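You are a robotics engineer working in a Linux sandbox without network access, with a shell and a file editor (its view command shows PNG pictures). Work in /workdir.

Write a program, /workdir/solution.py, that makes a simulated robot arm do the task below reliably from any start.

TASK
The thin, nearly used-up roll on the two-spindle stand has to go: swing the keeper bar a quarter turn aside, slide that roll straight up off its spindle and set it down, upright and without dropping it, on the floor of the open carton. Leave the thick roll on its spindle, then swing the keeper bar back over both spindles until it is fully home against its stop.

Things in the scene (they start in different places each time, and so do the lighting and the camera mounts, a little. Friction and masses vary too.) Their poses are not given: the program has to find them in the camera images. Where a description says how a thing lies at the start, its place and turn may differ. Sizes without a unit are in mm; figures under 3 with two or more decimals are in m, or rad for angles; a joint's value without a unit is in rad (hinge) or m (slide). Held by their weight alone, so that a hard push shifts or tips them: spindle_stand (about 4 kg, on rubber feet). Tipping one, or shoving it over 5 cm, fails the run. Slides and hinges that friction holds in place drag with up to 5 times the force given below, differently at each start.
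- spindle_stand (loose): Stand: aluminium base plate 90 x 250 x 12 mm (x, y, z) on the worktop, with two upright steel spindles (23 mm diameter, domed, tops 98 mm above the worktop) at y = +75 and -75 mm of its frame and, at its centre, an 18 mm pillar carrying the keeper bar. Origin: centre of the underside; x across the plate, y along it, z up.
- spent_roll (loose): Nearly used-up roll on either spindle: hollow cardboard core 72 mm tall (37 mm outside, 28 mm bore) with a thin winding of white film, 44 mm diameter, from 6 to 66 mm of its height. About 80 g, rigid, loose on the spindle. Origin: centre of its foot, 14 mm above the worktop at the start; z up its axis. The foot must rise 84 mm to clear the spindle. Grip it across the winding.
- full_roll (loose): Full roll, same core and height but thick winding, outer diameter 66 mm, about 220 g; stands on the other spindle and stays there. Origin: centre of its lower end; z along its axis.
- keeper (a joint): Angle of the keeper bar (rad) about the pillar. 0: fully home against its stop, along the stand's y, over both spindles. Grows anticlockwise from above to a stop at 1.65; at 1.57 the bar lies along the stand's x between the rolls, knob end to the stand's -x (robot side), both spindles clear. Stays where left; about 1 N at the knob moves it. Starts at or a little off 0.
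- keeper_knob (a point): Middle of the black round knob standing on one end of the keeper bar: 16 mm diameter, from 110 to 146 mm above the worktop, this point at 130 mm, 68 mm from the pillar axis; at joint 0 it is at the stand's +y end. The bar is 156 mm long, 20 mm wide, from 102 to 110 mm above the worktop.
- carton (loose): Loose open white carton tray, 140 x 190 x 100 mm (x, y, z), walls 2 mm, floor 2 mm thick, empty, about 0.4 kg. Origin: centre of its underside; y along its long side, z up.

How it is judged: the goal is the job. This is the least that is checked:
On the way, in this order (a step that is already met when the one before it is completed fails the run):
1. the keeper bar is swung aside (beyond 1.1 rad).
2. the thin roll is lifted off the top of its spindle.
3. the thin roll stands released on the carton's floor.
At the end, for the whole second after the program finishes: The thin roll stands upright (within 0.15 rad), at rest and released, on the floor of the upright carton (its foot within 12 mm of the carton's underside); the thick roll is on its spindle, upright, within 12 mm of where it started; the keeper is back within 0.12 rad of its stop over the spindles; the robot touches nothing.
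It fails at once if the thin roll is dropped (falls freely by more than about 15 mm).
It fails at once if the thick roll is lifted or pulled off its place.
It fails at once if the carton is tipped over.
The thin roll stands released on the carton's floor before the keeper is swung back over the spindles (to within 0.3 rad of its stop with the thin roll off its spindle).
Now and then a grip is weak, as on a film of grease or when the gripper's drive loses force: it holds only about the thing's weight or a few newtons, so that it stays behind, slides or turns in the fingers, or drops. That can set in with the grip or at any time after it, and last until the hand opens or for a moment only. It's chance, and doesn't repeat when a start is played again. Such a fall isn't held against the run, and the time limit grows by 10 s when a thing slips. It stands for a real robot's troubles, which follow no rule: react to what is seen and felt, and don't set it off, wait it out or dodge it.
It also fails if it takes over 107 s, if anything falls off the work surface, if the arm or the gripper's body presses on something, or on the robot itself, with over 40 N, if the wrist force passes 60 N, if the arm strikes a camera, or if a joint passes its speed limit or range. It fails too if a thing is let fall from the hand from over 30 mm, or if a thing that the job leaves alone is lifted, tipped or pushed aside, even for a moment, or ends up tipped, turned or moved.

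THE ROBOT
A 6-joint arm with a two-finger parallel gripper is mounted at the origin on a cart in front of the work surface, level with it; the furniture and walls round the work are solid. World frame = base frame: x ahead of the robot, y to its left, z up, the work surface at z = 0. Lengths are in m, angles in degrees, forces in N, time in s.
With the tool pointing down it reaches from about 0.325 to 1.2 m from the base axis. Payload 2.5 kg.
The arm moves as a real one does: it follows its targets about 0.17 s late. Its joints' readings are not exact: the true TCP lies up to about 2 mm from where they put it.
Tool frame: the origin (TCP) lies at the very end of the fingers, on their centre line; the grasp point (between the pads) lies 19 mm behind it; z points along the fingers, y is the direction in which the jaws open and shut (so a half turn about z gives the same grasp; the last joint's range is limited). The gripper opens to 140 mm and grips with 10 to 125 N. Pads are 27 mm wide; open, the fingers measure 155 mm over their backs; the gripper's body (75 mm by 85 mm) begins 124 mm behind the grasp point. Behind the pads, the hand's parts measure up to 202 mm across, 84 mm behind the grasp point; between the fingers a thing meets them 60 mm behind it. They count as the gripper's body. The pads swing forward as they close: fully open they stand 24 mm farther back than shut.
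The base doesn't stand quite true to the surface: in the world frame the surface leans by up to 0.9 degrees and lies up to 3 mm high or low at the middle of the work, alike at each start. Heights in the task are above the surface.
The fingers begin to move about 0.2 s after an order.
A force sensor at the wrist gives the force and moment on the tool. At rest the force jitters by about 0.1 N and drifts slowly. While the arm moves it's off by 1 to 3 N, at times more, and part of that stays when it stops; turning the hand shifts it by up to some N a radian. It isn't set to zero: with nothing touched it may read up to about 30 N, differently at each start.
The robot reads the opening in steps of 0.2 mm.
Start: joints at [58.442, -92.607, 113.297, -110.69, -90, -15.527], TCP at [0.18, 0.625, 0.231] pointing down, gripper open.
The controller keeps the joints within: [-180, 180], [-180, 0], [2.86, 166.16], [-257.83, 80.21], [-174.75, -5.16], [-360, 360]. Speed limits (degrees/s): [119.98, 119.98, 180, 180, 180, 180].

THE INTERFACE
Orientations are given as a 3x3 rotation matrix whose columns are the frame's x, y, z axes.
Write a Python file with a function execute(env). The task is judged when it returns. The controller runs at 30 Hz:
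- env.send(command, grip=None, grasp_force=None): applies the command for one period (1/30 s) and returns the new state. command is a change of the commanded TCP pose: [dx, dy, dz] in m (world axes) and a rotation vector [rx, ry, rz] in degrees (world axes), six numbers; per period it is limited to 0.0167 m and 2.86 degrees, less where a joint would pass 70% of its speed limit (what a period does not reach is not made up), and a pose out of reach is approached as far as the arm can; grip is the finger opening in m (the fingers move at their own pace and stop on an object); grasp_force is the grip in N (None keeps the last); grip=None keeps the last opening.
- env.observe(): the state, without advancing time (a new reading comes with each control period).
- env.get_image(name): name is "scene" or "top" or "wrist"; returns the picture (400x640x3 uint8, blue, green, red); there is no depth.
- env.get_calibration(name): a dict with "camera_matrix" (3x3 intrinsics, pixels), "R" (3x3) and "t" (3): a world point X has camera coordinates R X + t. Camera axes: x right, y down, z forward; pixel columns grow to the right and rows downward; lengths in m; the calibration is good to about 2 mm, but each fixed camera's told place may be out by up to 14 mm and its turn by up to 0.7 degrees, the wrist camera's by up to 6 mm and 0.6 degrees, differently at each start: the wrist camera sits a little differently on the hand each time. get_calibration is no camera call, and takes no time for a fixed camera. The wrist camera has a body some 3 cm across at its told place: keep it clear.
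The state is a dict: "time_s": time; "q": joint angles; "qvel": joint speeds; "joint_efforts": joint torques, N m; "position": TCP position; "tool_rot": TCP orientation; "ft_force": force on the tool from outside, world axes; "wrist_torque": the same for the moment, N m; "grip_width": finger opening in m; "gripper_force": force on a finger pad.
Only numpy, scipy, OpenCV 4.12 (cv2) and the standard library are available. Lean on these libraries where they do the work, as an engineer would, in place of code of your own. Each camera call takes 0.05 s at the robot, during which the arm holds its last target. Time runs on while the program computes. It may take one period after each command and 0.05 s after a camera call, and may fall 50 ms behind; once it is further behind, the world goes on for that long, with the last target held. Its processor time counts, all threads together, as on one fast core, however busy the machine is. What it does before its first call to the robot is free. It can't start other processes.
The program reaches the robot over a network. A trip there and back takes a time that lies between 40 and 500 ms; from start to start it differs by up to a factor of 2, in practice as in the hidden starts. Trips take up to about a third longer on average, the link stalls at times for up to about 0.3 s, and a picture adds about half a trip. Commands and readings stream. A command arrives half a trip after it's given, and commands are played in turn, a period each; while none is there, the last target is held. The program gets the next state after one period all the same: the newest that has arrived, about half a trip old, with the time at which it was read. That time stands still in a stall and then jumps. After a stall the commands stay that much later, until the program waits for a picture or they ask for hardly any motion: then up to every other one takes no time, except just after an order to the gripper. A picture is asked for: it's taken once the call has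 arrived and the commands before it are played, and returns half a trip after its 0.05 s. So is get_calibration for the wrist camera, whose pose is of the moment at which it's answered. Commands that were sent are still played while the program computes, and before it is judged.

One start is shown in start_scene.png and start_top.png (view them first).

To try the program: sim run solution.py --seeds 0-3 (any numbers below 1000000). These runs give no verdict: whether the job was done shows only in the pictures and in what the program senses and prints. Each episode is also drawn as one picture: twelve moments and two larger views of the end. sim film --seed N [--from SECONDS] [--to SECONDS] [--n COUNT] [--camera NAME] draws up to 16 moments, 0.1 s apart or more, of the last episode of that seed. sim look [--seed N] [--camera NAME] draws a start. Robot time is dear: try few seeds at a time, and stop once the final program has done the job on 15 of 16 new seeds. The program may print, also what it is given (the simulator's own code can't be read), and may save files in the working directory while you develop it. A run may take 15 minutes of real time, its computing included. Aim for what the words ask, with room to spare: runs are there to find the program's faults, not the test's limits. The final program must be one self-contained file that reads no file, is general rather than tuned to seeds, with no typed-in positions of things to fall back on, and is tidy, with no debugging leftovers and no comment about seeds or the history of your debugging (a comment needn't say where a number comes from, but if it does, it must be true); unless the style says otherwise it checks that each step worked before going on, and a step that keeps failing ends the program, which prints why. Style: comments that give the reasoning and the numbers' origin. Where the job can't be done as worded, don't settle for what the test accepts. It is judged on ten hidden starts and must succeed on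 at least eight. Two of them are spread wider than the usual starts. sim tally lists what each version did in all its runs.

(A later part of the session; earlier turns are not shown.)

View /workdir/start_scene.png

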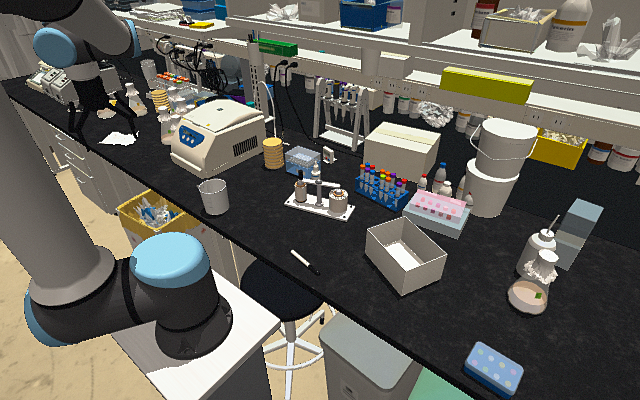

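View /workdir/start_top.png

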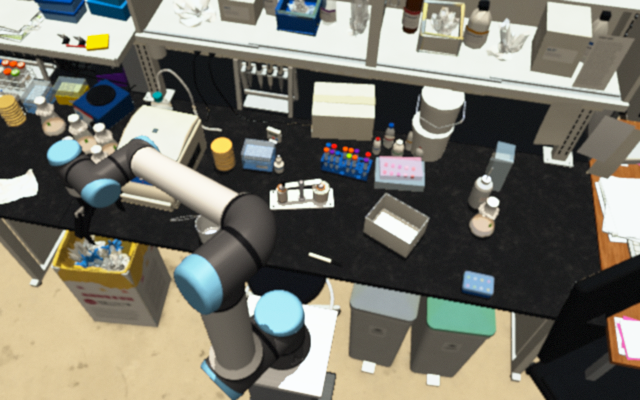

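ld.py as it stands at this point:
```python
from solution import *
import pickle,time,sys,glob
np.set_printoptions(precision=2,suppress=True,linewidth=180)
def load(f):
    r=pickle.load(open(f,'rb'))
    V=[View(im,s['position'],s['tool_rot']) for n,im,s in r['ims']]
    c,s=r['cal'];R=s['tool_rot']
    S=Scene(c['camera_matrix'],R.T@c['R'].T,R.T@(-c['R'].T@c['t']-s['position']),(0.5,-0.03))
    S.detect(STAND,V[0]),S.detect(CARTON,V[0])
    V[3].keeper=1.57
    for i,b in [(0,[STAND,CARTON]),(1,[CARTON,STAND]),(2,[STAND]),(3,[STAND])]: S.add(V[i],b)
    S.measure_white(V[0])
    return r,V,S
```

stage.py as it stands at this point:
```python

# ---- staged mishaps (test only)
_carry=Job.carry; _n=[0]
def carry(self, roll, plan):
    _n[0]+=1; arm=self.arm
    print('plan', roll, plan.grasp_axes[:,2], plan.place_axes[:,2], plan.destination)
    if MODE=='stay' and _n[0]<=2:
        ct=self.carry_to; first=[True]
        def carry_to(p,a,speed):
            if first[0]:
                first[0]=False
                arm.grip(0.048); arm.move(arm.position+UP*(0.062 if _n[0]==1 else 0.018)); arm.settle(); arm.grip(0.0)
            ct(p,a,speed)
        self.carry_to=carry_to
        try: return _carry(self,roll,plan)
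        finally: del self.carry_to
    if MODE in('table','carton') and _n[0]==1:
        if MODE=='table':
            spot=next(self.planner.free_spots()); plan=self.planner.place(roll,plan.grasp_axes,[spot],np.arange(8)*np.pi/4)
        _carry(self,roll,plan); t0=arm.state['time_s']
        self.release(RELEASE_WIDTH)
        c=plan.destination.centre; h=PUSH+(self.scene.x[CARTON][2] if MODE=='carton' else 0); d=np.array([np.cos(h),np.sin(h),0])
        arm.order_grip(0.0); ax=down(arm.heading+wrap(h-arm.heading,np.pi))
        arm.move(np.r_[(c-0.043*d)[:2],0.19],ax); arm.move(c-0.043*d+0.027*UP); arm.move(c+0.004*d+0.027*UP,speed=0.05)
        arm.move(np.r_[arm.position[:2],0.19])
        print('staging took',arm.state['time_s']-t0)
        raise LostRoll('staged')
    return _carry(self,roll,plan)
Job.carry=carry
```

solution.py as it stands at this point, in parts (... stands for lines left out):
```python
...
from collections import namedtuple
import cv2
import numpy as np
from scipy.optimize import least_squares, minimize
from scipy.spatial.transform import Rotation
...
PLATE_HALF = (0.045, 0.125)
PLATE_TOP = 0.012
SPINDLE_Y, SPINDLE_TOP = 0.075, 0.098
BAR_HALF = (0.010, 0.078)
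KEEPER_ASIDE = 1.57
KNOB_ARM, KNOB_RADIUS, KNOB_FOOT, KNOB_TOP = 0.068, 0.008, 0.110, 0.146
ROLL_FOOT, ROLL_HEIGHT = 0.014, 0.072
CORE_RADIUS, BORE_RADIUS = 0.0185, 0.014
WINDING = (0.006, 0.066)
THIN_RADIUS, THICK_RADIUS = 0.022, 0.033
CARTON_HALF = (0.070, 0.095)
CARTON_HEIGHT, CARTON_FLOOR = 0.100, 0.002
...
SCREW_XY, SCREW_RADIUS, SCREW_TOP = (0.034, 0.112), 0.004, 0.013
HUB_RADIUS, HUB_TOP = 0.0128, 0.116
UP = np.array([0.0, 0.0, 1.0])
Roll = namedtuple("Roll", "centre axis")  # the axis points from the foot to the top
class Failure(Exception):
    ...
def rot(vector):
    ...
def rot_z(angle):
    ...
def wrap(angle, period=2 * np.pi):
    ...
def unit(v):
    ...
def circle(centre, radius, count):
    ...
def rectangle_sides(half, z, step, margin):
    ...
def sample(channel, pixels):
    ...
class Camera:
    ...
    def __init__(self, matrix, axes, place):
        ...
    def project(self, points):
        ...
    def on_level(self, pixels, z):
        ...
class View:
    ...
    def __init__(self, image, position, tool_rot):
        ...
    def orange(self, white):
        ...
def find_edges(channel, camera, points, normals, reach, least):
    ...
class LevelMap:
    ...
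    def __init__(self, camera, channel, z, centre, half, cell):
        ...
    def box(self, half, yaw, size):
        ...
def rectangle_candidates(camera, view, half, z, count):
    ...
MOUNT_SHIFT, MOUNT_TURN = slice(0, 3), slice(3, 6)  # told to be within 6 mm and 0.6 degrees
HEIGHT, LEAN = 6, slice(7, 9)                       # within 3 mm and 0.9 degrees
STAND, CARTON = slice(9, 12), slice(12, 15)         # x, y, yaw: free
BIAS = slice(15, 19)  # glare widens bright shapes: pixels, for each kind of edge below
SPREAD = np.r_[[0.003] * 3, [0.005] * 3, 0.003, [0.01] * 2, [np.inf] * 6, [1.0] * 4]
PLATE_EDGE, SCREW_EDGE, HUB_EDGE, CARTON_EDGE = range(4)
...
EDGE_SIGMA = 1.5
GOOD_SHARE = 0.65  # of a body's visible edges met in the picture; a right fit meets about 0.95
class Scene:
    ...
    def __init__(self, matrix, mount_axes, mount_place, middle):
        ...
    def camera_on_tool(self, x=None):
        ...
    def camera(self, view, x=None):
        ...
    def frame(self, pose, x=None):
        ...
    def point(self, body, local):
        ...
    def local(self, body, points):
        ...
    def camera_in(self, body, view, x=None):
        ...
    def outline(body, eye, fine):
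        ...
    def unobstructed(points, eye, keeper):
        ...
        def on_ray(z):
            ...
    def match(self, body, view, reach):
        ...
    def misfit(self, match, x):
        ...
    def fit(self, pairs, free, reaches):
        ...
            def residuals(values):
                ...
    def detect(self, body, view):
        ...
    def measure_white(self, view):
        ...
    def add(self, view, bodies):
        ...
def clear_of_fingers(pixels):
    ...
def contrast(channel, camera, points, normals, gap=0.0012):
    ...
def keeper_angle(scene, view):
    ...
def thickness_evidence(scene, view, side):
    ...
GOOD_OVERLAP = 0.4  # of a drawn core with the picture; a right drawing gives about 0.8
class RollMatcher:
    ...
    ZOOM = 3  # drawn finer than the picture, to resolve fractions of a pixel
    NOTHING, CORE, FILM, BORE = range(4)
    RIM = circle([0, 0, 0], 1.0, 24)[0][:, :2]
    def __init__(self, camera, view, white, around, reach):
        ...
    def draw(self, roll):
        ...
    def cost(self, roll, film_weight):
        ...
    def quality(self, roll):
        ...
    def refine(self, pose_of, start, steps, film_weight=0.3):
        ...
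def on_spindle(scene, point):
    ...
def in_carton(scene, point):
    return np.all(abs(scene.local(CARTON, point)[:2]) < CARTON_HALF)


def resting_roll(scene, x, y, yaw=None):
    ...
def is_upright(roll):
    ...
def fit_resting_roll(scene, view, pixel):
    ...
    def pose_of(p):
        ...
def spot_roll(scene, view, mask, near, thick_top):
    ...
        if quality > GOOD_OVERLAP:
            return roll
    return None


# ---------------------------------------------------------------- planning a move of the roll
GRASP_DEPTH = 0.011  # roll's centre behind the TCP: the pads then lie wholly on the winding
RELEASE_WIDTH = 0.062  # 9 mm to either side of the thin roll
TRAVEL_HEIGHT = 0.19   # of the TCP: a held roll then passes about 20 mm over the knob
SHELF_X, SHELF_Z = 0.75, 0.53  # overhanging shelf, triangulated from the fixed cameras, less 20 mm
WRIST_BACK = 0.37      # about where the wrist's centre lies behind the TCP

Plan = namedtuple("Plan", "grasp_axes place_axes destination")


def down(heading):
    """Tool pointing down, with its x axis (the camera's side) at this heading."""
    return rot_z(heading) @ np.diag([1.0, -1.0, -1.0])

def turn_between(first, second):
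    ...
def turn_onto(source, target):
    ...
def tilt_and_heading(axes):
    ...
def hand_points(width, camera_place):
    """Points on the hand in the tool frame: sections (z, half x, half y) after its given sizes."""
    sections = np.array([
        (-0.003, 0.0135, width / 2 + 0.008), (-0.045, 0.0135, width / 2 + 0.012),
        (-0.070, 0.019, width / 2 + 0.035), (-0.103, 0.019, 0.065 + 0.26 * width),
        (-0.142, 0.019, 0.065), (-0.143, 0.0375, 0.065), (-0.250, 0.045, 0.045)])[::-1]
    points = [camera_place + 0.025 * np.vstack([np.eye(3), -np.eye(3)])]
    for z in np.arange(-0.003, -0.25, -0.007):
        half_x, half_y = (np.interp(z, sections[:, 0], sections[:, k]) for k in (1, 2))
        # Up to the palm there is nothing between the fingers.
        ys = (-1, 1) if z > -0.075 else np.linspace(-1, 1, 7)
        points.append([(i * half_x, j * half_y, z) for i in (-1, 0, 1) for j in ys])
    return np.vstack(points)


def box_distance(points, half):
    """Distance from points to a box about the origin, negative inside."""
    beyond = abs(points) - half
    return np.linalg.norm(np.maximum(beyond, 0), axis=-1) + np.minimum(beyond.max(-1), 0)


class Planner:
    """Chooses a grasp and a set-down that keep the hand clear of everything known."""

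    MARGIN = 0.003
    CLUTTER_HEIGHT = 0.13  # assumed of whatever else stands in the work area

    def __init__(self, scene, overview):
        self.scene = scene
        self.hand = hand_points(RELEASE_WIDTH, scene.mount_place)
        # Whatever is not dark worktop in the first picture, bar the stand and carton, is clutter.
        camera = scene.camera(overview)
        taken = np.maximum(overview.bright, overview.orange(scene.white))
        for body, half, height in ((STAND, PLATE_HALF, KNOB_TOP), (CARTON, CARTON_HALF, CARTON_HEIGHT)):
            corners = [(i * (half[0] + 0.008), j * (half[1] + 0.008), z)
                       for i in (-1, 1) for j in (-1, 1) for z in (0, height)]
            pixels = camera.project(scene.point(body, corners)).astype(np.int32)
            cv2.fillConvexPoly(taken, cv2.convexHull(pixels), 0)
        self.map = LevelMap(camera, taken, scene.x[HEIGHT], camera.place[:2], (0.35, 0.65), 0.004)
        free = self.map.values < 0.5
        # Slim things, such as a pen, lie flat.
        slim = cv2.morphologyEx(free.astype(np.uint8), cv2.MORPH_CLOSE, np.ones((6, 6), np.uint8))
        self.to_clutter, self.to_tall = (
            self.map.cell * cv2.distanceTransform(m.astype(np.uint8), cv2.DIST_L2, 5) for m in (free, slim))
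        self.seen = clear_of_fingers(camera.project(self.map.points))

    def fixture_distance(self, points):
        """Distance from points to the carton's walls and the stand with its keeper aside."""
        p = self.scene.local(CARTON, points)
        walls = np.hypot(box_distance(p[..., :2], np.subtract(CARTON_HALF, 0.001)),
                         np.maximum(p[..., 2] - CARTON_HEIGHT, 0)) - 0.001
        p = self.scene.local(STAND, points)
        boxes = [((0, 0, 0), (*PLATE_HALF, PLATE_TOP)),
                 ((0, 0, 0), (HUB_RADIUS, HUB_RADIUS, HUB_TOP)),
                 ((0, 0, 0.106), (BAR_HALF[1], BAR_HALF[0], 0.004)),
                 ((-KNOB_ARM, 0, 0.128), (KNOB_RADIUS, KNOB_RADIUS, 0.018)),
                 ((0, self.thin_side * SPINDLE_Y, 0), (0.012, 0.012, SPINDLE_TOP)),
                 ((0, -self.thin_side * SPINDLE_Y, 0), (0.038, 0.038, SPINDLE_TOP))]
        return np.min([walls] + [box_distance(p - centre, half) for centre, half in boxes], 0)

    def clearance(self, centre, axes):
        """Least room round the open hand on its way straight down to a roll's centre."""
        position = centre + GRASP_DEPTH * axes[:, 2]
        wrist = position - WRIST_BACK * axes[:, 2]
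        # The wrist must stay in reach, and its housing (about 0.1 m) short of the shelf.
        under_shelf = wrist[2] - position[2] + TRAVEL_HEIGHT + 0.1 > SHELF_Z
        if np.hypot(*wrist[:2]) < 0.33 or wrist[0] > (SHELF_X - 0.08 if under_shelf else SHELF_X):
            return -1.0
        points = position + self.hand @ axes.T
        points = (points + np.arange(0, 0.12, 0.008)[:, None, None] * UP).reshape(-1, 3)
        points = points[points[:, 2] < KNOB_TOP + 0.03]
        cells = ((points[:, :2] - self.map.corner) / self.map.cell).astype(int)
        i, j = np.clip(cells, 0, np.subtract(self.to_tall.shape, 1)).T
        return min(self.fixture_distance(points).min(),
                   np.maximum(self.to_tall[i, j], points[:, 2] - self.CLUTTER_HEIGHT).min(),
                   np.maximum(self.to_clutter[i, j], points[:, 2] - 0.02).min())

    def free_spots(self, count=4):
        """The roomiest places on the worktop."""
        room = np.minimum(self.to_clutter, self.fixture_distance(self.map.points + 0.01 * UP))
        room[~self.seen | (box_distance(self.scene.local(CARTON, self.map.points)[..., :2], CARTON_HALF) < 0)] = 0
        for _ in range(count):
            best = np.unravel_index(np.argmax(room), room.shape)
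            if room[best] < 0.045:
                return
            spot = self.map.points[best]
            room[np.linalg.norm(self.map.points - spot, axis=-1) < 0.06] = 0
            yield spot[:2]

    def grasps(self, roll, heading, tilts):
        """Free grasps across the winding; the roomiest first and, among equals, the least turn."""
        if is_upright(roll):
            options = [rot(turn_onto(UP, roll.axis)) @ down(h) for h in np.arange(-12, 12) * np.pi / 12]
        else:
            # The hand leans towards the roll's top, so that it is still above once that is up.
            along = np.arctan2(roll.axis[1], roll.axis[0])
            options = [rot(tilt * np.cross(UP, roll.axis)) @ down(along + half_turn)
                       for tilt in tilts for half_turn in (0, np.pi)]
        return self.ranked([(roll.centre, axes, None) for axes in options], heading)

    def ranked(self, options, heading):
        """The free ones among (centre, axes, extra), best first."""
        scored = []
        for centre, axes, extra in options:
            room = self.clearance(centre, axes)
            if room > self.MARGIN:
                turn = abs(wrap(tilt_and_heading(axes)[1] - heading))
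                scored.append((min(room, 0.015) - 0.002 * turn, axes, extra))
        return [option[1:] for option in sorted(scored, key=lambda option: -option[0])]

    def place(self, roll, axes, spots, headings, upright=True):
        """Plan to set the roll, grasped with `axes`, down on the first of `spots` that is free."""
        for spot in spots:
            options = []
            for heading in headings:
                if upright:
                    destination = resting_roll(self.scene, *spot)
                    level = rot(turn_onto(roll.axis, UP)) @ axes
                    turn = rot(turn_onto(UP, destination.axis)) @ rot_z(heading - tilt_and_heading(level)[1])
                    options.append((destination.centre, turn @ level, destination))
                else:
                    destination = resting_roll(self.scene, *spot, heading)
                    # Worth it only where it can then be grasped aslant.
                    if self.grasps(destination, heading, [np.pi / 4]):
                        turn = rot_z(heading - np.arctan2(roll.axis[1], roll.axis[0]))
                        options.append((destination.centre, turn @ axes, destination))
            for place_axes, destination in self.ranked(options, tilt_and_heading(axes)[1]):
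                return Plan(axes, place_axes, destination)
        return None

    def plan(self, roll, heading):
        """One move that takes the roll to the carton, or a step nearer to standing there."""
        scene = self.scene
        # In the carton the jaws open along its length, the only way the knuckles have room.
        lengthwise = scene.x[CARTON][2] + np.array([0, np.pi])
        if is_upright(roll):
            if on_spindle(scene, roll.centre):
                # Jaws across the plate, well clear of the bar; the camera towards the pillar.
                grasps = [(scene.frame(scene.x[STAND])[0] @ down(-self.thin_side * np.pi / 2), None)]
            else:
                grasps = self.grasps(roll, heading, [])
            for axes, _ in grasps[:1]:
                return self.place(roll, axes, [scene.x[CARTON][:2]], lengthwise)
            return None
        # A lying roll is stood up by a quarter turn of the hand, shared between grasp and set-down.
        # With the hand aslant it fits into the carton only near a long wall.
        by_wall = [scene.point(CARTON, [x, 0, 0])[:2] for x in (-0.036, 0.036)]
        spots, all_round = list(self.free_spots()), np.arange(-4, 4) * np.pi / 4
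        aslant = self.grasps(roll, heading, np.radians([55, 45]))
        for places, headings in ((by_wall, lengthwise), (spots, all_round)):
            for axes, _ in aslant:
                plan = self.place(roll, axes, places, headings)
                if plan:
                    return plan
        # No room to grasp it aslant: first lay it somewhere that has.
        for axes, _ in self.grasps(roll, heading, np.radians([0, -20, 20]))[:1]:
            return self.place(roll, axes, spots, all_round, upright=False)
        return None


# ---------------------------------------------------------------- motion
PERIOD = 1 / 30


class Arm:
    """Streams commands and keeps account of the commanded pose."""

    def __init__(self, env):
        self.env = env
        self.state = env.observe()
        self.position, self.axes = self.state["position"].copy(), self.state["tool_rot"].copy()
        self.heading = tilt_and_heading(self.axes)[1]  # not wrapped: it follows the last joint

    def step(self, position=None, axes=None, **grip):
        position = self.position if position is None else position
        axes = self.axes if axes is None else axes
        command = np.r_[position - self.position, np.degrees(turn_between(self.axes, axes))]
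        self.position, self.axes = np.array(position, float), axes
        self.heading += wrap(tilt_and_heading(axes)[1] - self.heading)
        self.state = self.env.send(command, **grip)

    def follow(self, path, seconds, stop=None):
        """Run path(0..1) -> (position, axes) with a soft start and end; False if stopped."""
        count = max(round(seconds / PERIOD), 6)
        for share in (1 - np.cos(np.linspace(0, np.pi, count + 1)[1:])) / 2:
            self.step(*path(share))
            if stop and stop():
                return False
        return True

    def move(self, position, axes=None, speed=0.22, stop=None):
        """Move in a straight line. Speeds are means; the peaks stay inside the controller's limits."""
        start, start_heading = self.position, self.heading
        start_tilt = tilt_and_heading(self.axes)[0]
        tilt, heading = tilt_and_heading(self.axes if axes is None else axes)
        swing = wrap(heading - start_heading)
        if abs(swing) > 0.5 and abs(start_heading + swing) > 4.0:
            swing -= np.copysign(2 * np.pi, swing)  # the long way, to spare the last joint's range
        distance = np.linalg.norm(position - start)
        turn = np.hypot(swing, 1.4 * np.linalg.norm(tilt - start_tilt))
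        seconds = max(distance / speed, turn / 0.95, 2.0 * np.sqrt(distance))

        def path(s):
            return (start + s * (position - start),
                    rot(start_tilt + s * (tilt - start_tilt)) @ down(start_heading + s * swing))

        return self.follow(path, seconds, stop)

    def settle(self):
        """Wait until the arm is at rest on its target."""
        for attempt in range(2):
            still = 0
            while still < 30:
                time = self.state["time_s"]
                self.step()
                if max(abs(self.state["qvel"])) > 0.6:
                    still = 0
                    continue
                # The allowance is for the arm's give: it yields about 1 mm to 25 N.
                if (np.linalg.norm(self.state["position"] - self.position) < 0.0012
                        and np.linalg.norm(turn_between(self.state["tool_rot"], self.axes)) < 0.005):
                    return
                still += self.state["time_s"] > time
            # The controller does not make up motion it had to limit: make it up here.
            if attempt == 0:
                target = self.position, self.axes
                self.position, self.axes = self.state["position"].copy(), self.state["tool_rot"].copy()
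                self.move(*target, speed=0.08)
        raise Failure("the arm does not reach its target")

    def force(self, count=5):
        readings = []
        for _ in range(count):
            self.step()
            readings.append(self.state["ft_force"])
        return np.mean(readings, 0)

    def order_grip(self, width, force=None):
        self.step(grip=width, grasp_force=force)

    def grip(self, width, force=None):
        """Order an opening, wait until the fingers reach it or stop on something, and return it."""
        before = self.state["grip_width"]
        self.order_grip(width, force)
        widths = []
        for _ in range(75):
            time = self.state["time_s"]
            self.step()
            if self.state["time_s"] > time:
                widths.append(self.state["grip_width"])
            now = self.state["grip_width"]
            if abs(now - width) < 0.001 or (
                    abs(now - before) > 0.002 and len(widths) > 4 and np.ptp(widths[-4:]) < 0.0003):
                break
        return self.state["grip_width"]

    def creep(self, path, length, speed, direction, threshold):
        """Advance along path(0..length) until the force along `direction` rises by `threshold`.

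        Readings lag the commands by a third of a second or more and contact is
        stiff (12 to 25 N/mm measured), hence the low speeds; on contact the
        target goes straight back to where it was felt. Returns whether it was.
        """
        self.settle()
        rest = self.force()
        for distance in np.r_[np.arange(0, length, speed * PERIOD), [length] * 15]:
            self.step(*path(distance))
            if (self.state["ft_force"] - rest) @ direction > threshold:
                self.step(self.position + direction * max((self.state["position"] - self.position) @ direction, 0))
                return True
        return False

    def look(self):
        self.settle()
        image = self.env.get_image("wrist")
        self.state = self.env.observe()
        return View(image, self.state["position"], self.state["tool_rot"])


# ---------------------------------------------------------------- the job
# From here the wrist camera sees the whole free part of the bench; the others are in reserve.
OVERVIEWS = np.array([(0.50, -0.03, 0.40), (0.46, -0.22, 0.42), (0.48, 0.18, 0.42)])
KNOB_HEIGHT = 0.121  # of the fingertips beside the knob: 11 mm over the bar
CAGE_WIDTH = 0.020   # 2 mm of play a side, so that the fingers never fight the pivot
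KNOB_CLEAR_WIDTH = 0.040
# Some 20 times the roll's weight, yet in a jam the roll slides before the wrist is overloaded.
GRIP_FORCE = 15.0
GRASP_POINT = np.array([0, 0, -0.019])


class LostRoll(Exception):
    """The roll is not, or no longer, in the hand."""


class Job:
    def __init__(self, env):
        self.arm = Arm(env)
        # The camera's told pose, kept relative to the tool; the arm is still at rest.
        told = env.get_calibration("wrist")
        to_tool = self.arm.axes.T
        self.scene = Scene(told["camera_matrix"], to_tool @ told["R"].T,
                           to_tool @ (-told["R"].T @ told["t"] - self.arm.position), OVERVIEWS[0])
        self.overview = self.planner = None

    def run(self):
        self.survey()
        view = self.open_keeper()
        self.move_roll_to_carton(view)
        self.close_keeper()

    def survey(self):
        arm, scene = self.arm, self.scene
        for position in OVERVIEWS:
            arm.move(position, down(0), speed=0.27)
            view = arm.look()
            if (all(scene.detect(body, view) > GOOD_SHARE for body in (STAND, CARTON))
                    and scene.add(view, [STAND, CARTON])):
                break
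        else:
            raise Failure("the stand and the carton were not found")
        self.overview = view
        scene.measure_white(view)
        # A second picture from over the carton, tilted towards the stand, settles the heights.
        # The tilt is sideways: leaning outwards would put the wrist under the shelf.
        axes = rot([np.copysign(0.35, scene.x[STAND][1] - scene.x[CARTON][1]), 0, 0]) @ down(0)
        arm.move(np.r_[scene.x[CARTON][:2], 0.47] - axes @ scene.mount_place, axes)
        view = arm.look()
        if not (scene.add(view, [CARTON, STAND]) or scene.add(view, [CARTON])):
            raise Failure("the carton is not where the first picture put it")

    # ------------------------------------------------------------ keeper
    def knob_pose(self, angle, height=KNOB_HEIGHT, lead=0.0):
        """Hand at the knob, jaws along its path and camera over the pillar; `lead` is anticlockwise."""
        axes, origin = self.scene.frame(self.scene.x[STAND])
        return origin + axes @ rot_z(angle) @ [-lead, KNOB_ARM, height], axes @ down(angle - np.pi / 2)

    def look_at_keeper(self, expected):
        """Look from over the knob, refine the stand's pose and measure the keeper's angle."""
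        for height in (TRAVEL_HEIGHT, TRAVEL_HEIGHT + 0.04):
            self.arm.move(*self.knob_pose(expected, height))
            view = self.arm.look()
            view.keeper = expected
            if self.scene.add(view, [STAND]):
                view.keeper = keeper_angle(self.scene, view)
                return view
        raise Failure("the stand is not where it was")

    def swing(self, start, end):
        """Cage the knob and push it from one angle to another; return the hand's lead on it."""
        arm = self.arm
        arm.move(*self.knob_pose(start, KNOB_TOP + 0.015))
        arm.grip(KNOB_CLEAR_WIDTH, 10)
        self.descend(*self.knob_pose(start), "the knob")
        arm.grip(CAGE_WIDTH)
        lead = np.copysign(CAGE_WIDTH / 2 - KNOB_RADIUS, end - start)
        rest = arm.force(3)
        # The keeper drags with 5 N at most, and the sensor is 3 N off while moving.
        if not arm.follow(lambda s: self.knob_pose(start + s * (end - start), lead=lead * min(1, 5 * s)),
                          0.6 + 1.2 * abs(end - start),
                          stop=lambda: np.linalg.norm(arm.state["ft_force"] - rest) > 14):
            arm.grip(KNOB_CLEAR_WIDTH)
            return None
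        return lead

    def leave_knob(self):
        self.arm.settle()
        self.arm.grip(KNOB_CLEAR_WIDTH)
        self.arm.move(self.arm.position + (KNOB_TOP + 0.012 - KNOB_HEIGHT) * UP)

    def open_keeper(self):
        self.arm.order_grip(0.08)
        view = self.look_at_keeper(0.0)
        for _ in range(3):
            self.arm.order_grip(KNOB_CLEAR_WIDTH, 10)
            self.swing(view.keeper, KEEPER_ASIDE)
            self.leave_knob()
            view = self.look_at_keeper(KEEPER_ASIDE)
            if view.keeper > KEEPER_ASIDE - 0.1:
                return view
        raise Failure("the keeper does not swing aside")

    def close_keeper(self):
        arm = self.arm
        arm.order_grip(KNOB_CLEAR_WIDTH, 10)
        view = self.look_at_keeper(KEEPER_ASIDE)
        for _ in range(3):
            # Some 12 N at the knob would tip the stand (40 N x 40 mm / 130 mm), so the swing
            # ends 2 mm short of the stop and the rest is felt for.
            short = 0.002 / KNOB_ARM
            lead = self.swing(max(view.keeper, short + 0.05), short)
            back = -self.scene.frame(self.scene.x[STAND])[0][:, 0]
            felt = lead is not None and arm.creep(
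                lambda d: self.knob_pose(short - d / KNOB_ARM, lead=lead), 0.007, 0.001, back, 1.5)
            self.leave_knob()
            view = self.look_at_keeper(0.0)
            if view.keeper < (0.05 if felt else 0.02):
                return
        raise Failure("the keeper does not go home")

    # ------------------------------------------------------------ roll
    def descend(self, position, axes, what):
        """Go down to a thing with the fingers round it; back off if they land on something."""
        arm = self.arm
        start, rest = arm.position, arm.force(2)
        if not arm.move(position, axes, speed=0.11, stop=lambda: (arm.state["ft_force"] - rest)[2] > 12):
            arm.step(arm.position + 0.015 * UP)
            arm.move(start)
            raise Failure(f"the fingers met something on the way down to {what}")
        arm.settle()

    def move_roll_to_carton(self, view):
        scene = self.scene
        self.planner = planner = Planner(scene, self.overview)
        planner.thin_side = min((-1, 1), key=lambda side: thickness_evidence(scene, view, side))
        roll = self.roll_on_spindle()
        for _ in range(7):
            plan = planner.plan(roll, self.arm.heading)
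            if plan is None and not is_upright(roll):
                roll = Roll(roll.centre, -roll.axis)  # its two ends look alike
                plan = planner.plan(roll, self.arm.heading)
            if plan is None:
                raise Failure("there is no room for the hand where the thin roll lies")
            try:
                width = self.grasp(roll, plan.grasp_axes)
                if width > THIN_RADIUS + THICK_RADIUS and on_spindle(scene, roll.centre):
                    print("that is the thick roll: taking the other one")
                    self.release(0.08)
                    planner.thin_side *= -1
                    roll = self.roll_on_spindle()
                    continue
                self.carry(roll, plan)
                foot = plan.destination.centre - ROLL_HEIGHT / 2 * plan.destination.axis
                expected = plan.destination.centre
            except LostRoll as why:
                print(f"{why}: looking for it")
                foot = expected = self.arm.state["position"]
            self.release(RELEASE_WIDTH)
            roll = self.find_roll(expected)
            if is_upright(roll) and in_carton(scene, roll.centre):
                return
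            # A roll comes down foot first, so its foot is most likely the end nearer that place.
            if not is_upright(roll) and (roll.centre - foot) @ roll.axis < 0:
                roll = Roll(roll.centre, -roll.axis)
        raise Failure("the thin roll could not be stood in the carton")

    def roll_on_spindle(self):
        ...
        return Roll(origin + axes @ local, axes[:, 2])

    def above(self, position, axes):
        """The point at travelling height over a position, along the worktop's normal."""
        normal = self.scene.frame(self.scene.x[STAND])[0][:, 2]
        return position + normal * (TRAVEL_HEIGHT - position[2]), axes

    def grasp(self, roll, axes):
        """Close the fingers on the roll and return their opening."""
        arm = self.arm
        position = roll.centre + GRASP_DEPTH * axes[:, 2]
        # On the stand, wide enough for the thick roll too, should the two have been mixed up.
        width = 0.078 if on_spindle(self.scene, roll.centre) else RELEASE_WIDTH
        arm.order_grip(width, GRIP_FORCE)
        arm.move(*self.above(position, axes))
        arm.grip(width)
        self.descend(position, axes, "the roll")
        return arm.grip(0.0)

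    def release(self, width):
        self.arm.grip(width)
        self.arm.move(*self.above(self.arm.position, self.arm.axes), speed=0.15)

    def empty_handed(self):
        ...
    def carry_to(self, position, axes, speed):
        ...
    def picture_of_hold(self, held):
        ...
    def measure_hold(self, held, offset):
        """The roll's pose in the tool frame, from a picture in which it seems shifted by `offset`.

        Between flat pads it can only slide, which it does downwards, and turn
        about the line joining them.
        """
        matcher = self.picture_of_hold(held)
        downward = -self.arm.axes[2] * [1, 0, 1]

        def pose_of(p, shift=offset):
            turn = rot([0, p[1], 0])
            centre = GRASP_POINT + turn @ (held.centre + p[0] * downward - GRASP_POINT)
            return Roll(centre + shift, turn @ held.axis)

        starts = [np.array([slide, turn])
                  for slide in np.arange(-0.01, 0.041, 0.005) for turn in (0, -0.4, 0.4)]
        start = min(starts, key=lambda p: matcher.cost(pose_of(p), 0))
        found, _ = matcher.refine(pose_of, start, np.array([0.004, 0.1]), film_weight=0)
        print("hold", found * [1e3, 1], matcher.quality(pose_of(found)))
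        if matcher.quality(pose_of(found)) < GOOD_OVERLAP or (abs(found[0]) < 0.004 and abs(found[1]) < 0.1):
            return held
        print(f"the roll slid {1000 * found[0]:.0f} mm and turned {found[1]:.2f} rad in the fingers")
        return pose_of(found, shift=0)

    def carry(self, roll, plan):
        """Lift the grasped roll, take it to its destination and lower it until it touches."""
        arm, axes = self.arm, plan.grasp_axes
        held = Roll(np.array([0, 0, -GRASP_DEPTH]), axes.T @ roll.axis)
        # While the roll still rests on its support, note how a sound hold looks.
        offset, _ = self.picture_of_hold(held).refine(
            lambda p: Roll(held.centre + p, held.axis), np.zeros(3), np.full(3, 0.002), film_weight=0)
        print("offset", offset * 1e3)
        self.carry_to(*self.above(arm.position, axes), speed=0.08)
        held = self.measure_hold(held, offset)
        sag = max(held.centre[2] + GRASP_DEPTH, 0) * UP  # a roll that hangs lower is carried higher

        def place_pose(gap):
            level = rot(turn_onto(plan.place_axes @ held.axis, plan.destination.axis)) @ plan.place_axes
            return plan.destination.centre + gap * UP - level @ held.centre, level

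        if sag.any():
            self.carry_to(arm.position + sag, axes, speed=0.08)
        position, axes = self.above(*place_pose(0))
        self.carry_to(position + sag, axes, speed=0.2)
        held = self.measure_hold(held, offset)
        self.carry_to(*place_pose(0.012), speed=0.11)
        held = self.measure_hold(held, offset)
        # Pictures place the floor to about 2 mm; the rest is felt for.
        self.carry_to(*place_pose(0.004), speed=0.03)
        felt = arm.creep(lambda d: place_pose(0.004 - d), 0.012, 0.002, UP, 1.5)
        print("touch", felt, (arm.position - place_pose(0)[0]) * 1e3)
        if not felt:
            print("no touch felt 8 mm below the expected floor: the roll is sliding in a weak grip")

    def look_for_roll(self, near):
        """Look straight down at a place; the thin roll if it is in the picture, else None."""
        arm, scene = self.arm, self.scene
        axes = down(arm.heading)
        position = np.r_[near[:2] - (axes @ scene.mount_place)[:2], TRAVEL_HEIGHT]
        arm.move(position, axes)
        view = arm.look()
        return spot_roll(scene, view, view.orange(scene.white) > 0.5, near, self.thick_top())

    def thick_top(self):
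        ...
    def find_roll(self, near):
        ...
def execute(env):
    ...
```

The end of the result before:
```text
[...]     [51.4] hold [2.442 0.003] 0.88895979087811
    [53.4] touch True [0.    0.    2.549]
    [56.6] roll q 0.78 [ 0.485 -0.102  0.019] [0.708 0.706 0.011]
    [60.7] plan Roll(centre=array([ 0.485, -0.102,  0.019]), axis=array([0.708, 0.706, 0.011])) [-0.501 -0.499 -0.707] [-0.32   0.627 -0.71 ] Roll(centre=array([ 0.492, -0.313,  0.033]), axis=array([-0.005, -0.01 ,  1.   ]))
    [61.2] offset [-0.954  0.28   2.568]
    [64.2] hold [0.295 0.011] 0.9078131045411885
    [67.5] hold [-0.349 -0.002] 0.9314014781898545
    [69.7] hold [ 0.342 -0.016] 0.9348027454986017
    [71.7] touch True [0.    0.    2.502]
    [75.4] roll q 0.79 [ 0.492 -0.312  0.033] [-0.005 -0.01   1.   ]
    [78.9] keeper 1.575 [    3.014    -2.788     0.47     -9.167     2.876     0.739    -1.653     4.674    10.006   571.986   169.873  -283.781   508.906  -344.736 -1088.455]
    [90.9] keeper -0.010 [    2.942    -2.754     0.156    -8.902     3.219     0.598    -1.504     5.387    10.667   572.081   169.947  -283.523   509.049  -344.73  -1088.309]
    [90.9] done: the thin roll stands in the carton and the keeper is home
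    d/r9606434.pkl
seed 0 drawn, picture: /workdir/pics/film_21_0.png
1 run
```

```bash
cd /workdir; sim film --seed 0 --from 56 --to 76 --n 12
```

View /workdir/pics/film_21_0.png

```text
picture: /workdir/pics/part_0_0.png
```

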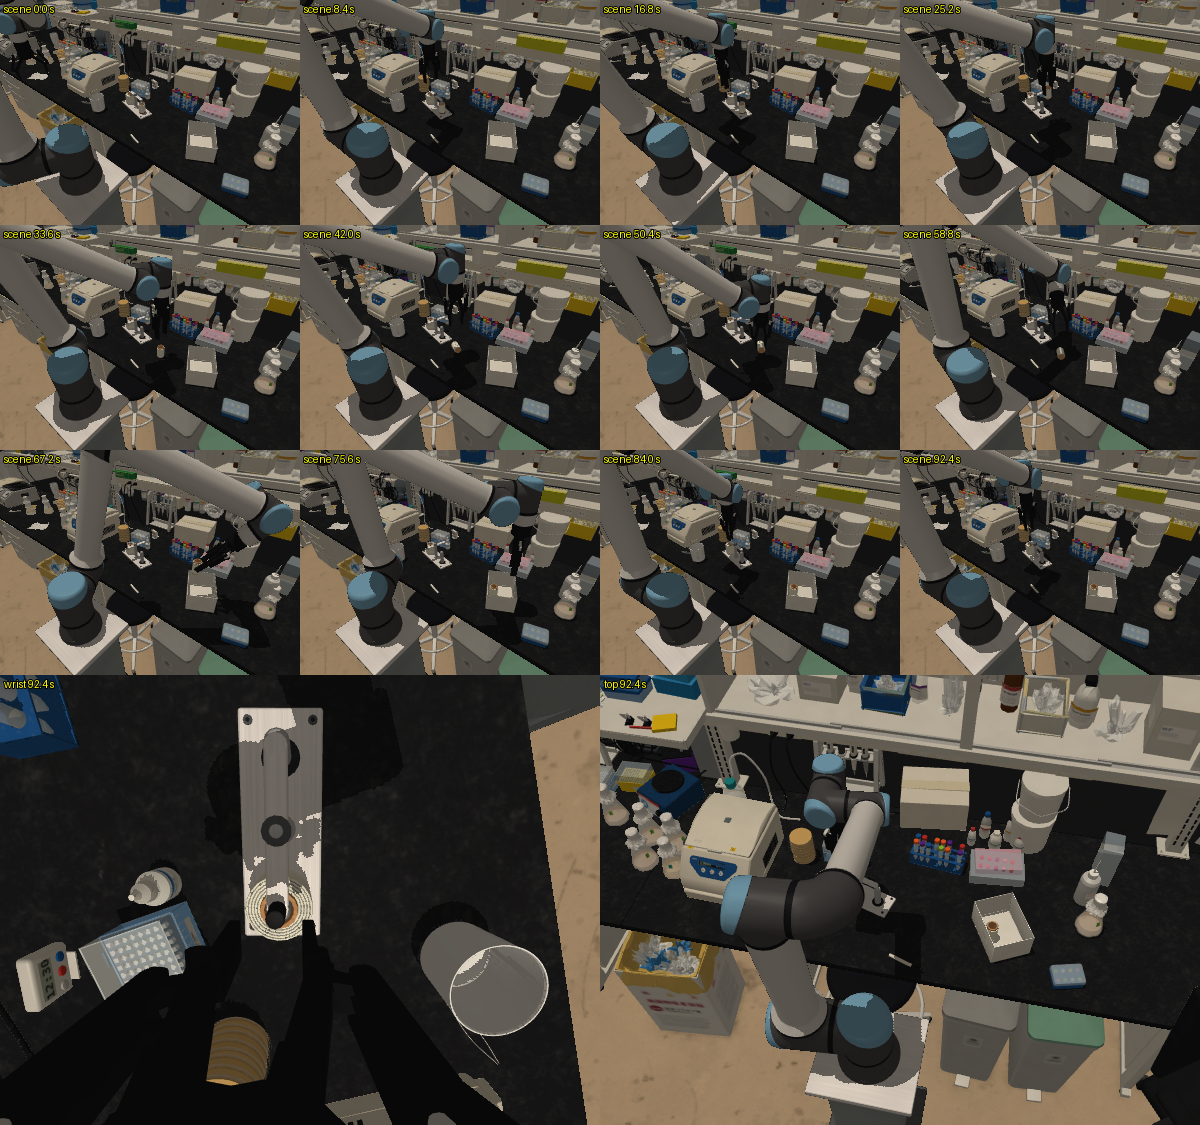

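```bash
cd /workdir; python3 - <<'E'
def rep(s,a,b):
    assert s.count(a)==1,a
    return s.replace(a,b)
s=open('part2.py').read()
a=s.index('    """Points on the hand');b=s.index("    points = [camera_place")
s=s[:a]+'''    """Points on the hand in the tool frame, from sections (z, half x, half y).

    The given sizes put the backs of the pads 8 mm and the knuckles 31 mm outside
    the opening; the outline between and behind them is an estimate.
    """
    sections = np.array([
        (-0.250, 0.045, 0.045), (-0.170, 0.0375, 0.070), (-0.143, 0.0375, 0.069),
        (-0.142, 0.019, 0.069), (-0.075, 0.019, width / 2 + 0.031),
        (-0.045, 0.0135, width / 2 + 0.012), (-0.003, 0.0135, width / 2 + 0.008)])
'''+s[b:]
s=rep(s,"def grasps(self, roll, heading, tilts):","def grasps(self, roll, heading, tilts=(), banks=(0,)):")
s=rep(s,'''        """Free grasps across the winding; the roomiest first and, among equals, the least turn."""''','''        """Free grasps across the winding, best first.

        On a lying roll the hand is tilted along the roll and banked about it.
        """''')
s=rep(s,'''rot(tilt * np.cross(UP, roll.axis)) @ down(along + half_turn)
                       for tilt in tilts for half_turn in (0, np.pi)]''','''rot(bank * roll.axis) @ rot(tilt * np.cross(UP, roll.axis)) @ down(along + flip)
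                       for tilt in tilts for bank in banks for flip in (0, np.pi)]''')
s=rep(s,"        return self.ranked([(roll.centre, axes, None) for axes in options], heading)","        return [axes for _, axes in self.ranked([(roll, axes) for axes in options], heading)]")
a=s.index("    def ranked");b=s.index("    def place(")
s=s[:a]+'''    def ranked(self, options, heading):
        """The free ones among (roll, hand axes): the roomiest first, then the least turn."""
        scored = []
        for roll, axes in options:
            room = self.clearance(roll.centre, axes)
            if room > self.MARGIN:
                turn = abs(wrap(tilt_and_heading(axes)[1] - heading))
                scored.append((min(room, 0.015) - 0.002 * turn, roll, axes))
        return [option[1:] for option in sorted(scored, key=lambda option: -option[0])]

'''+s[b:]
s=rep(s,"(destination.centre, turn @ level, destination)","(destination, turn @ level)")
s=rep(s,"(destination.centre, turn @ axes, destination)","(destination, turn @ axes)")
s=rep(s,'''            for place_axes, destination in self.ranked(options, tilt_and_heading(axes)[1]):
''','''            free = self.ranked(options, tilt_and_heading(axes)[1])
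            if free:
                destination, place_axes = free[0]
''')
s=rep(s,"grasps = [(scene.frame(scene.x[STAND])[0] @ down(-self.thin_side * np.pi / 2), None)]","grasps = [scene.frame(scene.x[STAND])[0] @ down(-self.thin_side * np.pi / 2)]")
s=rep(s,'''heading, [])
            for axes, _ in grasps[:1]:
                return self.place(roll, axes, [scene.x[CARTON][:2]], lengthwise)
            return None
''','''heading)
            return self.place(roll, grasps[0], [scene.x[CARTON][:2]], lengthwise) if grasps else None
''')
s=rep(s,"for axes, _ in aslant:","for axes in aslant:")
s=rep(s,'''        for axes, _ in self.grasps(roll, heading, np.radians([0, -20, 20]))[:1]:
            return self.place(roll, axes, spots, all_round, upright=False)
        return None
''','''        # Banked more than 12 degrees, the lower fingertip would reach the worktop.
        grasps = self.grasps(roll, heading, np.radians([0, -20, 20]), np.radians([0, -12, 12]))
        return self.place(roll, grasps[0], spots, all_round, upright=False) if grasps else None
''')
s=rep(s,'''    def __init__(self, scene, overview):
        self.scene = scene
''','''    def __init__(self, scene, overview, thin_side):
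        self.scene, self.thin_side = scene, thin_side
''')
s=rep(s,'''        room[~self.seen | (box_distance(self.scene.local(CARTON, self.map.points)[..., :2], CARTON_HALF) < 0)] = 0
''','''        room[~self.seen | in_carton(self.scene, self.map.points)] = 0
''')
s=rep(s,"np.all(abs(scene.local(CARTON, point)[:2]) < CARTON_HALF)","np.all(abs(scene.local(CARTON, point)[..., :2]) < CARTON_HALF, -1)")
s=rep(s,"WRIST_BACK = 0.37 ","NEAREST = 0.34         # to the base axis: the arm's reach begins at about 0.325\nWRIST_BACK = 0.37 ")
s=rep(s,"np.hypot(*wrist[:2]) < 0.33 or","np.hypot(*wrist[:2]) < NEAREST or")
open('part2.py','w').write(s)

s=open('part3.py').read()
s=rep(s,"turn / 0.95","turn / 0.8")
s=rep(s,'''            if stop and stop():
                return False
        return True
''','''            if stop and stop():
                self.halt()
                return False
        return True

    def halt(self):
        """The target runs ahead of the arm: take it back to where the arm was last read."""
        start, back = self.position, self.state["position"] - self.position
        count = int(np.linalg.norm(back) / 0.008) + 1
        for k in range(1, count + 1):
            self.step(start + back * k / count)
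''')
s=rep(s,'''                self.step(self.position + direction * max((self.state["position"] - self.position) @ direction, 0))
''','''                self.halt()
''')
a=s.index("    def descend");b=s.index("    def move_roll_to_carton")
desc='''    def descend(self, position, axes):
        """Go down with the fingers round a thing; if they land on something, back off: False."""
        arm = self.arm
        arm.settle()
        start, rest = arm.position, arm.force(2)
        if not arm.move(position, axes, speed=0.11, stop=lambda: (arm.state["ft_force"] - rest)[2] > 8):
            arm.move(start)
            return False
        arm.settle()
        return True

'''
s=s[:a]+s[b:]
s=rep(s,"    # ------------------------------------------------------------ keeper\n",desc+"    # ------------------------------------------------------------ keeper\n")
a=s.index("    def swing(");b=s.index("    def open_keeper")
s=s[:a]+'''    def swing(self, start, end):
        """Cage the knob and push it from one angle to another; False if something is in the way."""
        arm = self.arm
        arm.move(*self.knob_pose(start, OVER_KNOB))
        arm.grip(KNOB_CLEAR_WIDTH)
        if not self.descend(*self.knob_pose(start)):
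            print("the fingers met something beside the knob")
            return False
        arm.grip(CAGE_WIDTH)
        lead, rest = np.copysign(CAGE_PLAY, end - start), arm.force(3)
        # The keeper drags with 5 N at most, and the sensor may be 3 N or more off while moving.
        return arm.follow(lambda s: self.knob_pose(start + s * (end - start), lead=lead * min(1, 5 * s)),
                          0.6 + 1.3 * abs(end - start),
                          stop=lambda: np.linalg.norm(arm.state["ft_force"] - rest) > 12)

    def leave_knob(self):
        self.arm.grip(KNOB_CLEAR_WIDTH)
        self.arm.move(self.arm.position + (OVER_KNOB - KNOB_HEIGHT) * UP)

'''+s[b:]
s=rep(s,'''        self.arm.order_grip(0.08)
        view = self.look_at_keeper(0.0)
        for _ in range(3):
            self.arm.order_grip(KNOB_CLEAR_WIDTH, 10)
            self.swing(view.keeper, KEEPER_ASIDE)
''','''        """Swing the keeper aside; return the picture that confirms it."""
        self.arm.order_grip(KNOB_CLEAR_WIDTH, GRIP_FORCE)
        view = self.look_at_keeper(0.0)
        for _ in range(3):
            self.swing(view.keeper, KEEPER_ASIDE)
            self.arm.settle()
''')
s=rep(s,"        arm.order_grip(KNOB_CLEAR_WIDTH, 10)\n","        arm.order_grip(KNOB_CLEAR_WIDTH)\n")
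a=s.index("            lead = self.swing(");b=s.index("            self.leave_knob()\n            view = self.look_at_keeper(0.0)\n            if")
s=s[:a]+'''            back = -self.scene.frame(self.scene.x[STAND])[0][:, 0]
            felt = self.swing(max(view.keeper, short + 0.05), short) and arm.creep(
                lambda d: self.knob_pose(short - d / KNOB_ARM, lead=-CAGE_PLAY), 0.007, 0.001, back, 1.5)
'''+s[b:]
s=rep(s,'''CAGE_WIDTH = 0.020   # 2 mm of play a side, so that the fingers never fight the pivot
''','''OVER_KNOB = KNOB_TOP + 0.015
CAGE_PLAY = 0.002    # to either side of the knob, so that the fingers never fight the pivot
CAGE_WIDTH = 2 * (KNOB_RADIUS + CAGE_PLAY)
''')
s=rep(s,'''        self.planner = planner = Planner(scene, self.overview)
        planner.thin_side = min((-1, 1), key=lambda side: thickness_evidence(scene, view, side))
''','''        thin_side = min((-1, 1), key=lambda side: thickness_evidence(scene, view, side))
        self.planner = planner = Planner(scene, self.overview, thin_side)
''')
s=rep(s,'''        self.descend(position, axes, "the roll")
''','''        if not self.descend(position, axes):
            raise LostRoll("the fingers met something on the way to the roll")
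''')
s=rep(s,"        arm.order_grip(width, GRIP_FORCE)\n","        arm.order_grip(width)\n")
s=rep(s,'''        self.arm.grip(width)
        self.arm.move(*self.above''','''        if self.arm.grip(width) < width - 0.008:
            raise Failure("the fingers do not open")
        self.arm.move(*self.above''')
s=rep(s,'''TRAVEL_HEIGHT]
        arm.move(position, axes)
''','''TRAVEL_HEIGHT]
        position[:2] *= max(1, (NEAREST + 0.02) / np.hypot(*position[:2]))
        arm.move(position, axes)
''')
s=rep(s,'''        print("hold", found * [1e3, 1], matcher.quality(pose_of(found)))
''','')
s=rep(s,'''        print("offset", offset * 1e3)
''','')
s=rep(s,'''        felt = arm.creep(lambda d: place_pose(0.004 - d), 0.012, 0.002, UP, 1.5)
        print("touch", felt, (arm.position - place_pose(0)[0]) * 1e3)
        if not felt:
            print("no touch felt 8 mm below the expected floor: the roll is sliding in a weak grip")
''','''        if not arm.creep(lambda d: place_pose(0.004 - d), 0.012, 0.002, UP, 1.5):
            # A weak grip lets the floor push the roll up the pads without any force to feel.
            if self.measure_hold(held, offset).centre[2] > held.centre[2] - 0.003:
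                raise Failure("the floor was neither felt nor seen to stop the roll")
''')
open('part3.py','w').write(s)
E
cat part1.py part2.py part3.py > solution.py
cat >> harness.py <<'E'
_cr=Arm.creep
def _creep(s,path,*a):
    f=_cr(s,path,*a); print('creep',f,'%.1f mm'%(1e3*np.linalg.norm(s.position-path(0)[0]))); return f
Arm.creep=_creep
E
cat > t5.py <<'E'
from ld import *
rng=np.random.default_rng(0)
for f in ['9606434','9398163','9525980']:
    r,V,S=load(f'd/r{f}.pkl');P=Planner(S,V[0],-1);res={'carton':[], 'table':[]};tm=0
    while min(map(len,res.values()))<40:
        u=rng.uniform();p=S.x[STAND][:2]*u+S.x[CARTON][:2]*(1-u)+rng.normal(0,.05,2);ro=resting_roll(S,*p,rng.uniform(0,6.28))
        if P.fixture_distance(ro.centre+np.outer([-.02,0,.02],ro.axis)).min()<.021: continue
        k='carton' if in_carton(S,ro.centre) else 'table'
        if len(res[k])>=40: continue
        t=time.process_time();res[k].append(P.plan(ro,0) is not None);tm=max(tm,time.process_time()-t)
    print({k:np.mean(v) for k,v in res.items()},tm)
E
OMP_NUM_THREADS=1 python3 t5.py
(cat solution.py harness.py; echo "MODE='carton';PUSH=0.0"; cat stage.py | sed 's/^        _carry(self,roll,plan); t0/        if MODE=="carton": plan=self.planner.place(roll,plan.grasp_axes,[self.scene.point(CARTON,[-0.025,0,0])[:2]],self.scene.x[CARTON][2]+np.array([0,np.pi]))\n&/; s/0.043\*d/0.039*d/g; s/c-0.039\*d+0.027\*UP); arm.move(c+0.004\*d+0.027\*UP/c-0.039*d+0.027*UP); arm.move(c+0.004*d+0.027*UP/' | sed 's/\[-0.025,0,0\]/[-0.008,-0.015,0]/' ) | sed "s/PUSH=0.0/PUSH=1.1/" > dev.py; sim run dev.py --seeds 2 | cut -c1-260
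```

```text
{'carton': np.float64(0.45), 'table': np.float64(0.975)} 0.15242242900000003
{'carton': np.float64(0.3), 'table': np.float64(0.875)} 0.15622335499999984
{'carton': np.float64(0.375), 'table': np.float64(0.975)} 0.14637683899999843
seed 2: ran (46.34 s, 1.27 s of it while the program computed)
  peaks (forces smoothed over 0.04 s; joint_speed as a share of its limit): {'wrist_N': 12.74, 'joint_speed': 0.55}
  printed:
    [9.7] keeper 0.075 [   2.731   -2.623    0.642    0.533    2.887    0.075   -2.965    3.637    8.182  584.823   58.735 -246.366  529.943 -222.84   -93.475]
    [17.9] keeper 1.550 [   4.79    -1.413    0.875    1.95    -0.466   -7.876   -2.945    4.314    9.781  583.933   58.344 -238.49   531.872 -223.258  -85.26 ]
    [17.9] thick -1 0.012238026
    [17.9] thick 1 0.714988
    [23.4] plan Roll(centre=array([ 0.566, -0.015,  0.047]), axis=array([-0.004, -0.01 ,  1.   ])) [ 0.004  0.01  -1.   ] [ 0.004  0.01  -1.   ] Roll(centre=array([ 0.532, -0.223,  0.033]), axis=array([-0.004, -0.01 ,  1.   ]))
    [35.3] creep True 3.3 mm
    [40.6] staging took 5.375
    [40.6] staged: looking for it
    [43.2] roll q 0.75 [ 0.539 -0.182  0.02 ] [0.332 0.943 0.011]
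    [44.8] roll q 0.75 [ 0.54  -0.182  0.02 ] [0.335 0.942 0.011]
    [44.9] stopped: there is no room for the hand where the thin roll lies
    d/r9251449.pkl
seed 2 drawn, picture: /workdir/pics/film_22_2.png
1 run
```

```bash
cd /workdir; python3 - <<'E'
def rep(s,a,b):
    assert s.count(a)==1,a
    return s.replace(a,b)
s=open('part2.py').read()
s=rep(s,'"grasp_axes place_axes destination"','"width grasp_axes place_axes destination"')
s=rep(s,"RELEASE_WIDTH = 0.062  # 9 mm to either side of the thin roll\n","""OPEN_WIDTH = 0.062     # 9 mm to either side of the thin roll
TIGHT_WIDTH = 0.052    # 4 mm to either side, where room is short
ENDS_WIDTH = 0.081     # the same, over its two ends
SPINDLE_WIDTH = 0.078  # passes the thick roll too, should the two have been mixed up
""")
s=rep(s,"        self.hand = hand_points(RELEASE_WIDTH, scene.mount_place)\n","""        self.hands = {width: hand_points(width, scene.mount_place)
                      for width in (OPEN_WIDTH, TIGHT_WIDTH, ENDS_WIDTH)}
""")
s=rep(s,"def clearance(self, centre, axes):","def clearance(self, centre, axes, width):")
s=rep(s,"self.hand @","self.hands[width] @")
s=rep(s,"tilts=(), banks=(0,)):","tilts=(0,), banks=(0,), width=OPEN_WIDTH):")
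s=rep(s,"Free grasps across the winding, best first.","Free grasps, best first: across the winding or, at ENDS_WIDTH, over the two ends.")
s=rep(s,"            along = np.arctan2(roll.axis[1], roll.axis[0])\n","            along = np.arctan2(roll.axis[1], roll.axis[0]) + (np.pi / 2 if width == ENDS_WIDTH else 0)\n")
s=rep(s,"for axes in options], heading)]","for axes in options], heading, width)]")
s=rep(s,"def ranked(self, options, heading):","def ranked(self, options, heading, width):")
s=rep(s,"self.clearance(roll.centre, axes)","self.clearance(roll.centre, axes, width)")
s=rep(s,"headings, upright=True):","headings, width=OPEN_WIDTH, upright=True):")
s=rep(s,"self.ranked(options, tilt_and_heading(axes)[1])","self.ranked(options, tilt_and_heading(axes)[1], width)")
s=rep(s,"Plan(axes, place_axes","Plan(width, axes, place_axes")
a=s.index("        # Banked more than")
s=s[:a]+'''        # Banked more than 12 degrees across the winding, a fingertip would reach the floor.
        for width, tilts, banks in ((OPEN_WIDTH, [0, -20, 20], [0]),
                                    (TIGHT_WIDTH, [0, -12, 12, -25, 25], np.arange(-12, 13, 4)),
                                    (ENDS_WIDTH, [0], np.arange(-30, 31, 10))):
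            grasps = self.grasps(roll, heading, np.radians(tilts), np.radians(banks), width)
            if grasps:
                return self.place(roll, grasps[0], spots, all_round, width, upright=False)
        return None


'''
s=rep(s,"    MARGIN = 0.003\n","    MARGIN = 0.002\n")
open('part2.py','w').write(s)
s=open('part3.py').read()
s=rep(s,"self.grasp(roll, plan.grasp_axes)","self.grasp(roll, plan)")
s=rep(s,"self.release(0.08)","self.release(SPINDLE_WIDTH)")
s=rep(s,"self.release(RELEASE_WIDTH)","self.release(plan.width)")
s=rep(s,"def grasp(self, roll, axes):","def grasp(self, roll, plan):")
s=rep(s,'''        arm = self.arm
        position = roll.centre + GRASP''','''        arm, axes = self.arm, plan.grasp_axes
        position = roll.centre + GRASP''')
s=rep(s,'''        # On the stand, wide enough for the thick roll too, should the two have been mixed up.
        width = 0.078 if on_spindle(self.scene, roll.centre) else RELEASE_WIDTH
''','''        width = SPINDLE_WIDTH if on_spindle(self.scene, roll.centre) else plan.width
''')
s=rep(s,"width - 0.008","width - 0.005")
open('part3.py','w').write(s)
E
cat part1.py part2.py part3.py > solution.py; OMP_NUM_THREADS=1 python3 t5.py
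sed -i 's/RELEASE_WIDTH/OPEN_WIDTH/; s/^        _carry(self,roll,plan); t0/        if MODE=="carton": plan=self.planner.place(roll,plan.grasp_axes,[self.scene.point(CARTON,[-0.008,-0.015,0])[:2]],self.scene.x[CARTON][2]+np.array([0,np.pi]))\n&/; s/0.043\*d/0.039*d/g; s/print(.plan., roll/print("plan", plan.width, roll/' stage.py
(cat solution.py harness.py; echo "MODE='carton';PUSH=1.1"; cat stage.py) > dev.py; sim run dev.py --seeds 2 | cut -c1-260
```

```text
{'carton': np.float64(0.9), 'table': np.float64(0.975)} 0.4708082099999995
{'carton': np.float64(0.725), 'table': np.float64(0.95)} 0.32987278499999917
{'carton': np.float64(0.85), 'table': np.float64(1.0)} 0.2938364900000039
seed 2: stopped at 71.90 s: the arm or the gripper's body pressed on something with over 40 N (gripper body/arm wrist3 on centrifuge_c12) (71.9 s, 1.25 s of it while the program computed)
  peaks (forces smoothed over 0.04 s; joint_speed as a share of its limit): {'wrist_N': 45.15, 'joint_speed': 0.56}
  printed:
    [9.5] keeper 0.075 [   2.713   -2.557    0.588    0.715    2.843    0.154   -2.89     3.51     8.384  584.785   58.788 -246.513  529.889 -222.79   -93.403]
    [17.7] keeper 1.550 [   4.725   -1.39     0.779    2.143   -0.402   -7.453   -2.929    4.349    9.99   583.967   58.469 -238.664  531.764 -223.187  -85.647]
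    [17.7] thick -1 0.013047218
    [17.7] thick 1 0.7276399
    [23.1] plan 0.062 Roll(centre=array([ 0.566, -0.015,  0.048]), axis=array([-0.004, -0.01 ,  1.   ])) [ 0.004  0.01  -1.   ] [ 0.004  0.01  -1.   ] Roll(centre=array([ 0.532, -0.223,  0.033]), axis=array([-0.004, -0.01 ,  1.   ]))
    [34.5] creep True 3.3 mm
    [39.9] staging took 5.3917
    [39.9] staged: looking for it
    [42.5] roll q 0.76 [ 0.539 -0.182  0.02 ] [0.331 0.944 0.011]
    [44.1] roll q 0.75 [ 0.54  -0.182  0.02 ] [0.336 0.942 0.011]
    [48.4] plan 0.052 Roll(centre=array([ 0.54 , -0.182,  0.02 ]), axis=array([0.336, 0.942, 0.011])) [ 0.07   0.196 -0.978] [ 0.     0.208 -0.978] Roll(centre=array([0.538, 0.338, 0.023]), axis=array([-0.  ,  1.  ,  0.01]))
    [62.2] creep True 5.6 mm
    [65.5] roll q 0.81 [0.538 0.338 0.023] [-0.005  1.     0.01 ]
    d/r9251626.pkl
seed 2 drawn, picture: /workdir/pics/film_23_2.png
1 run
```

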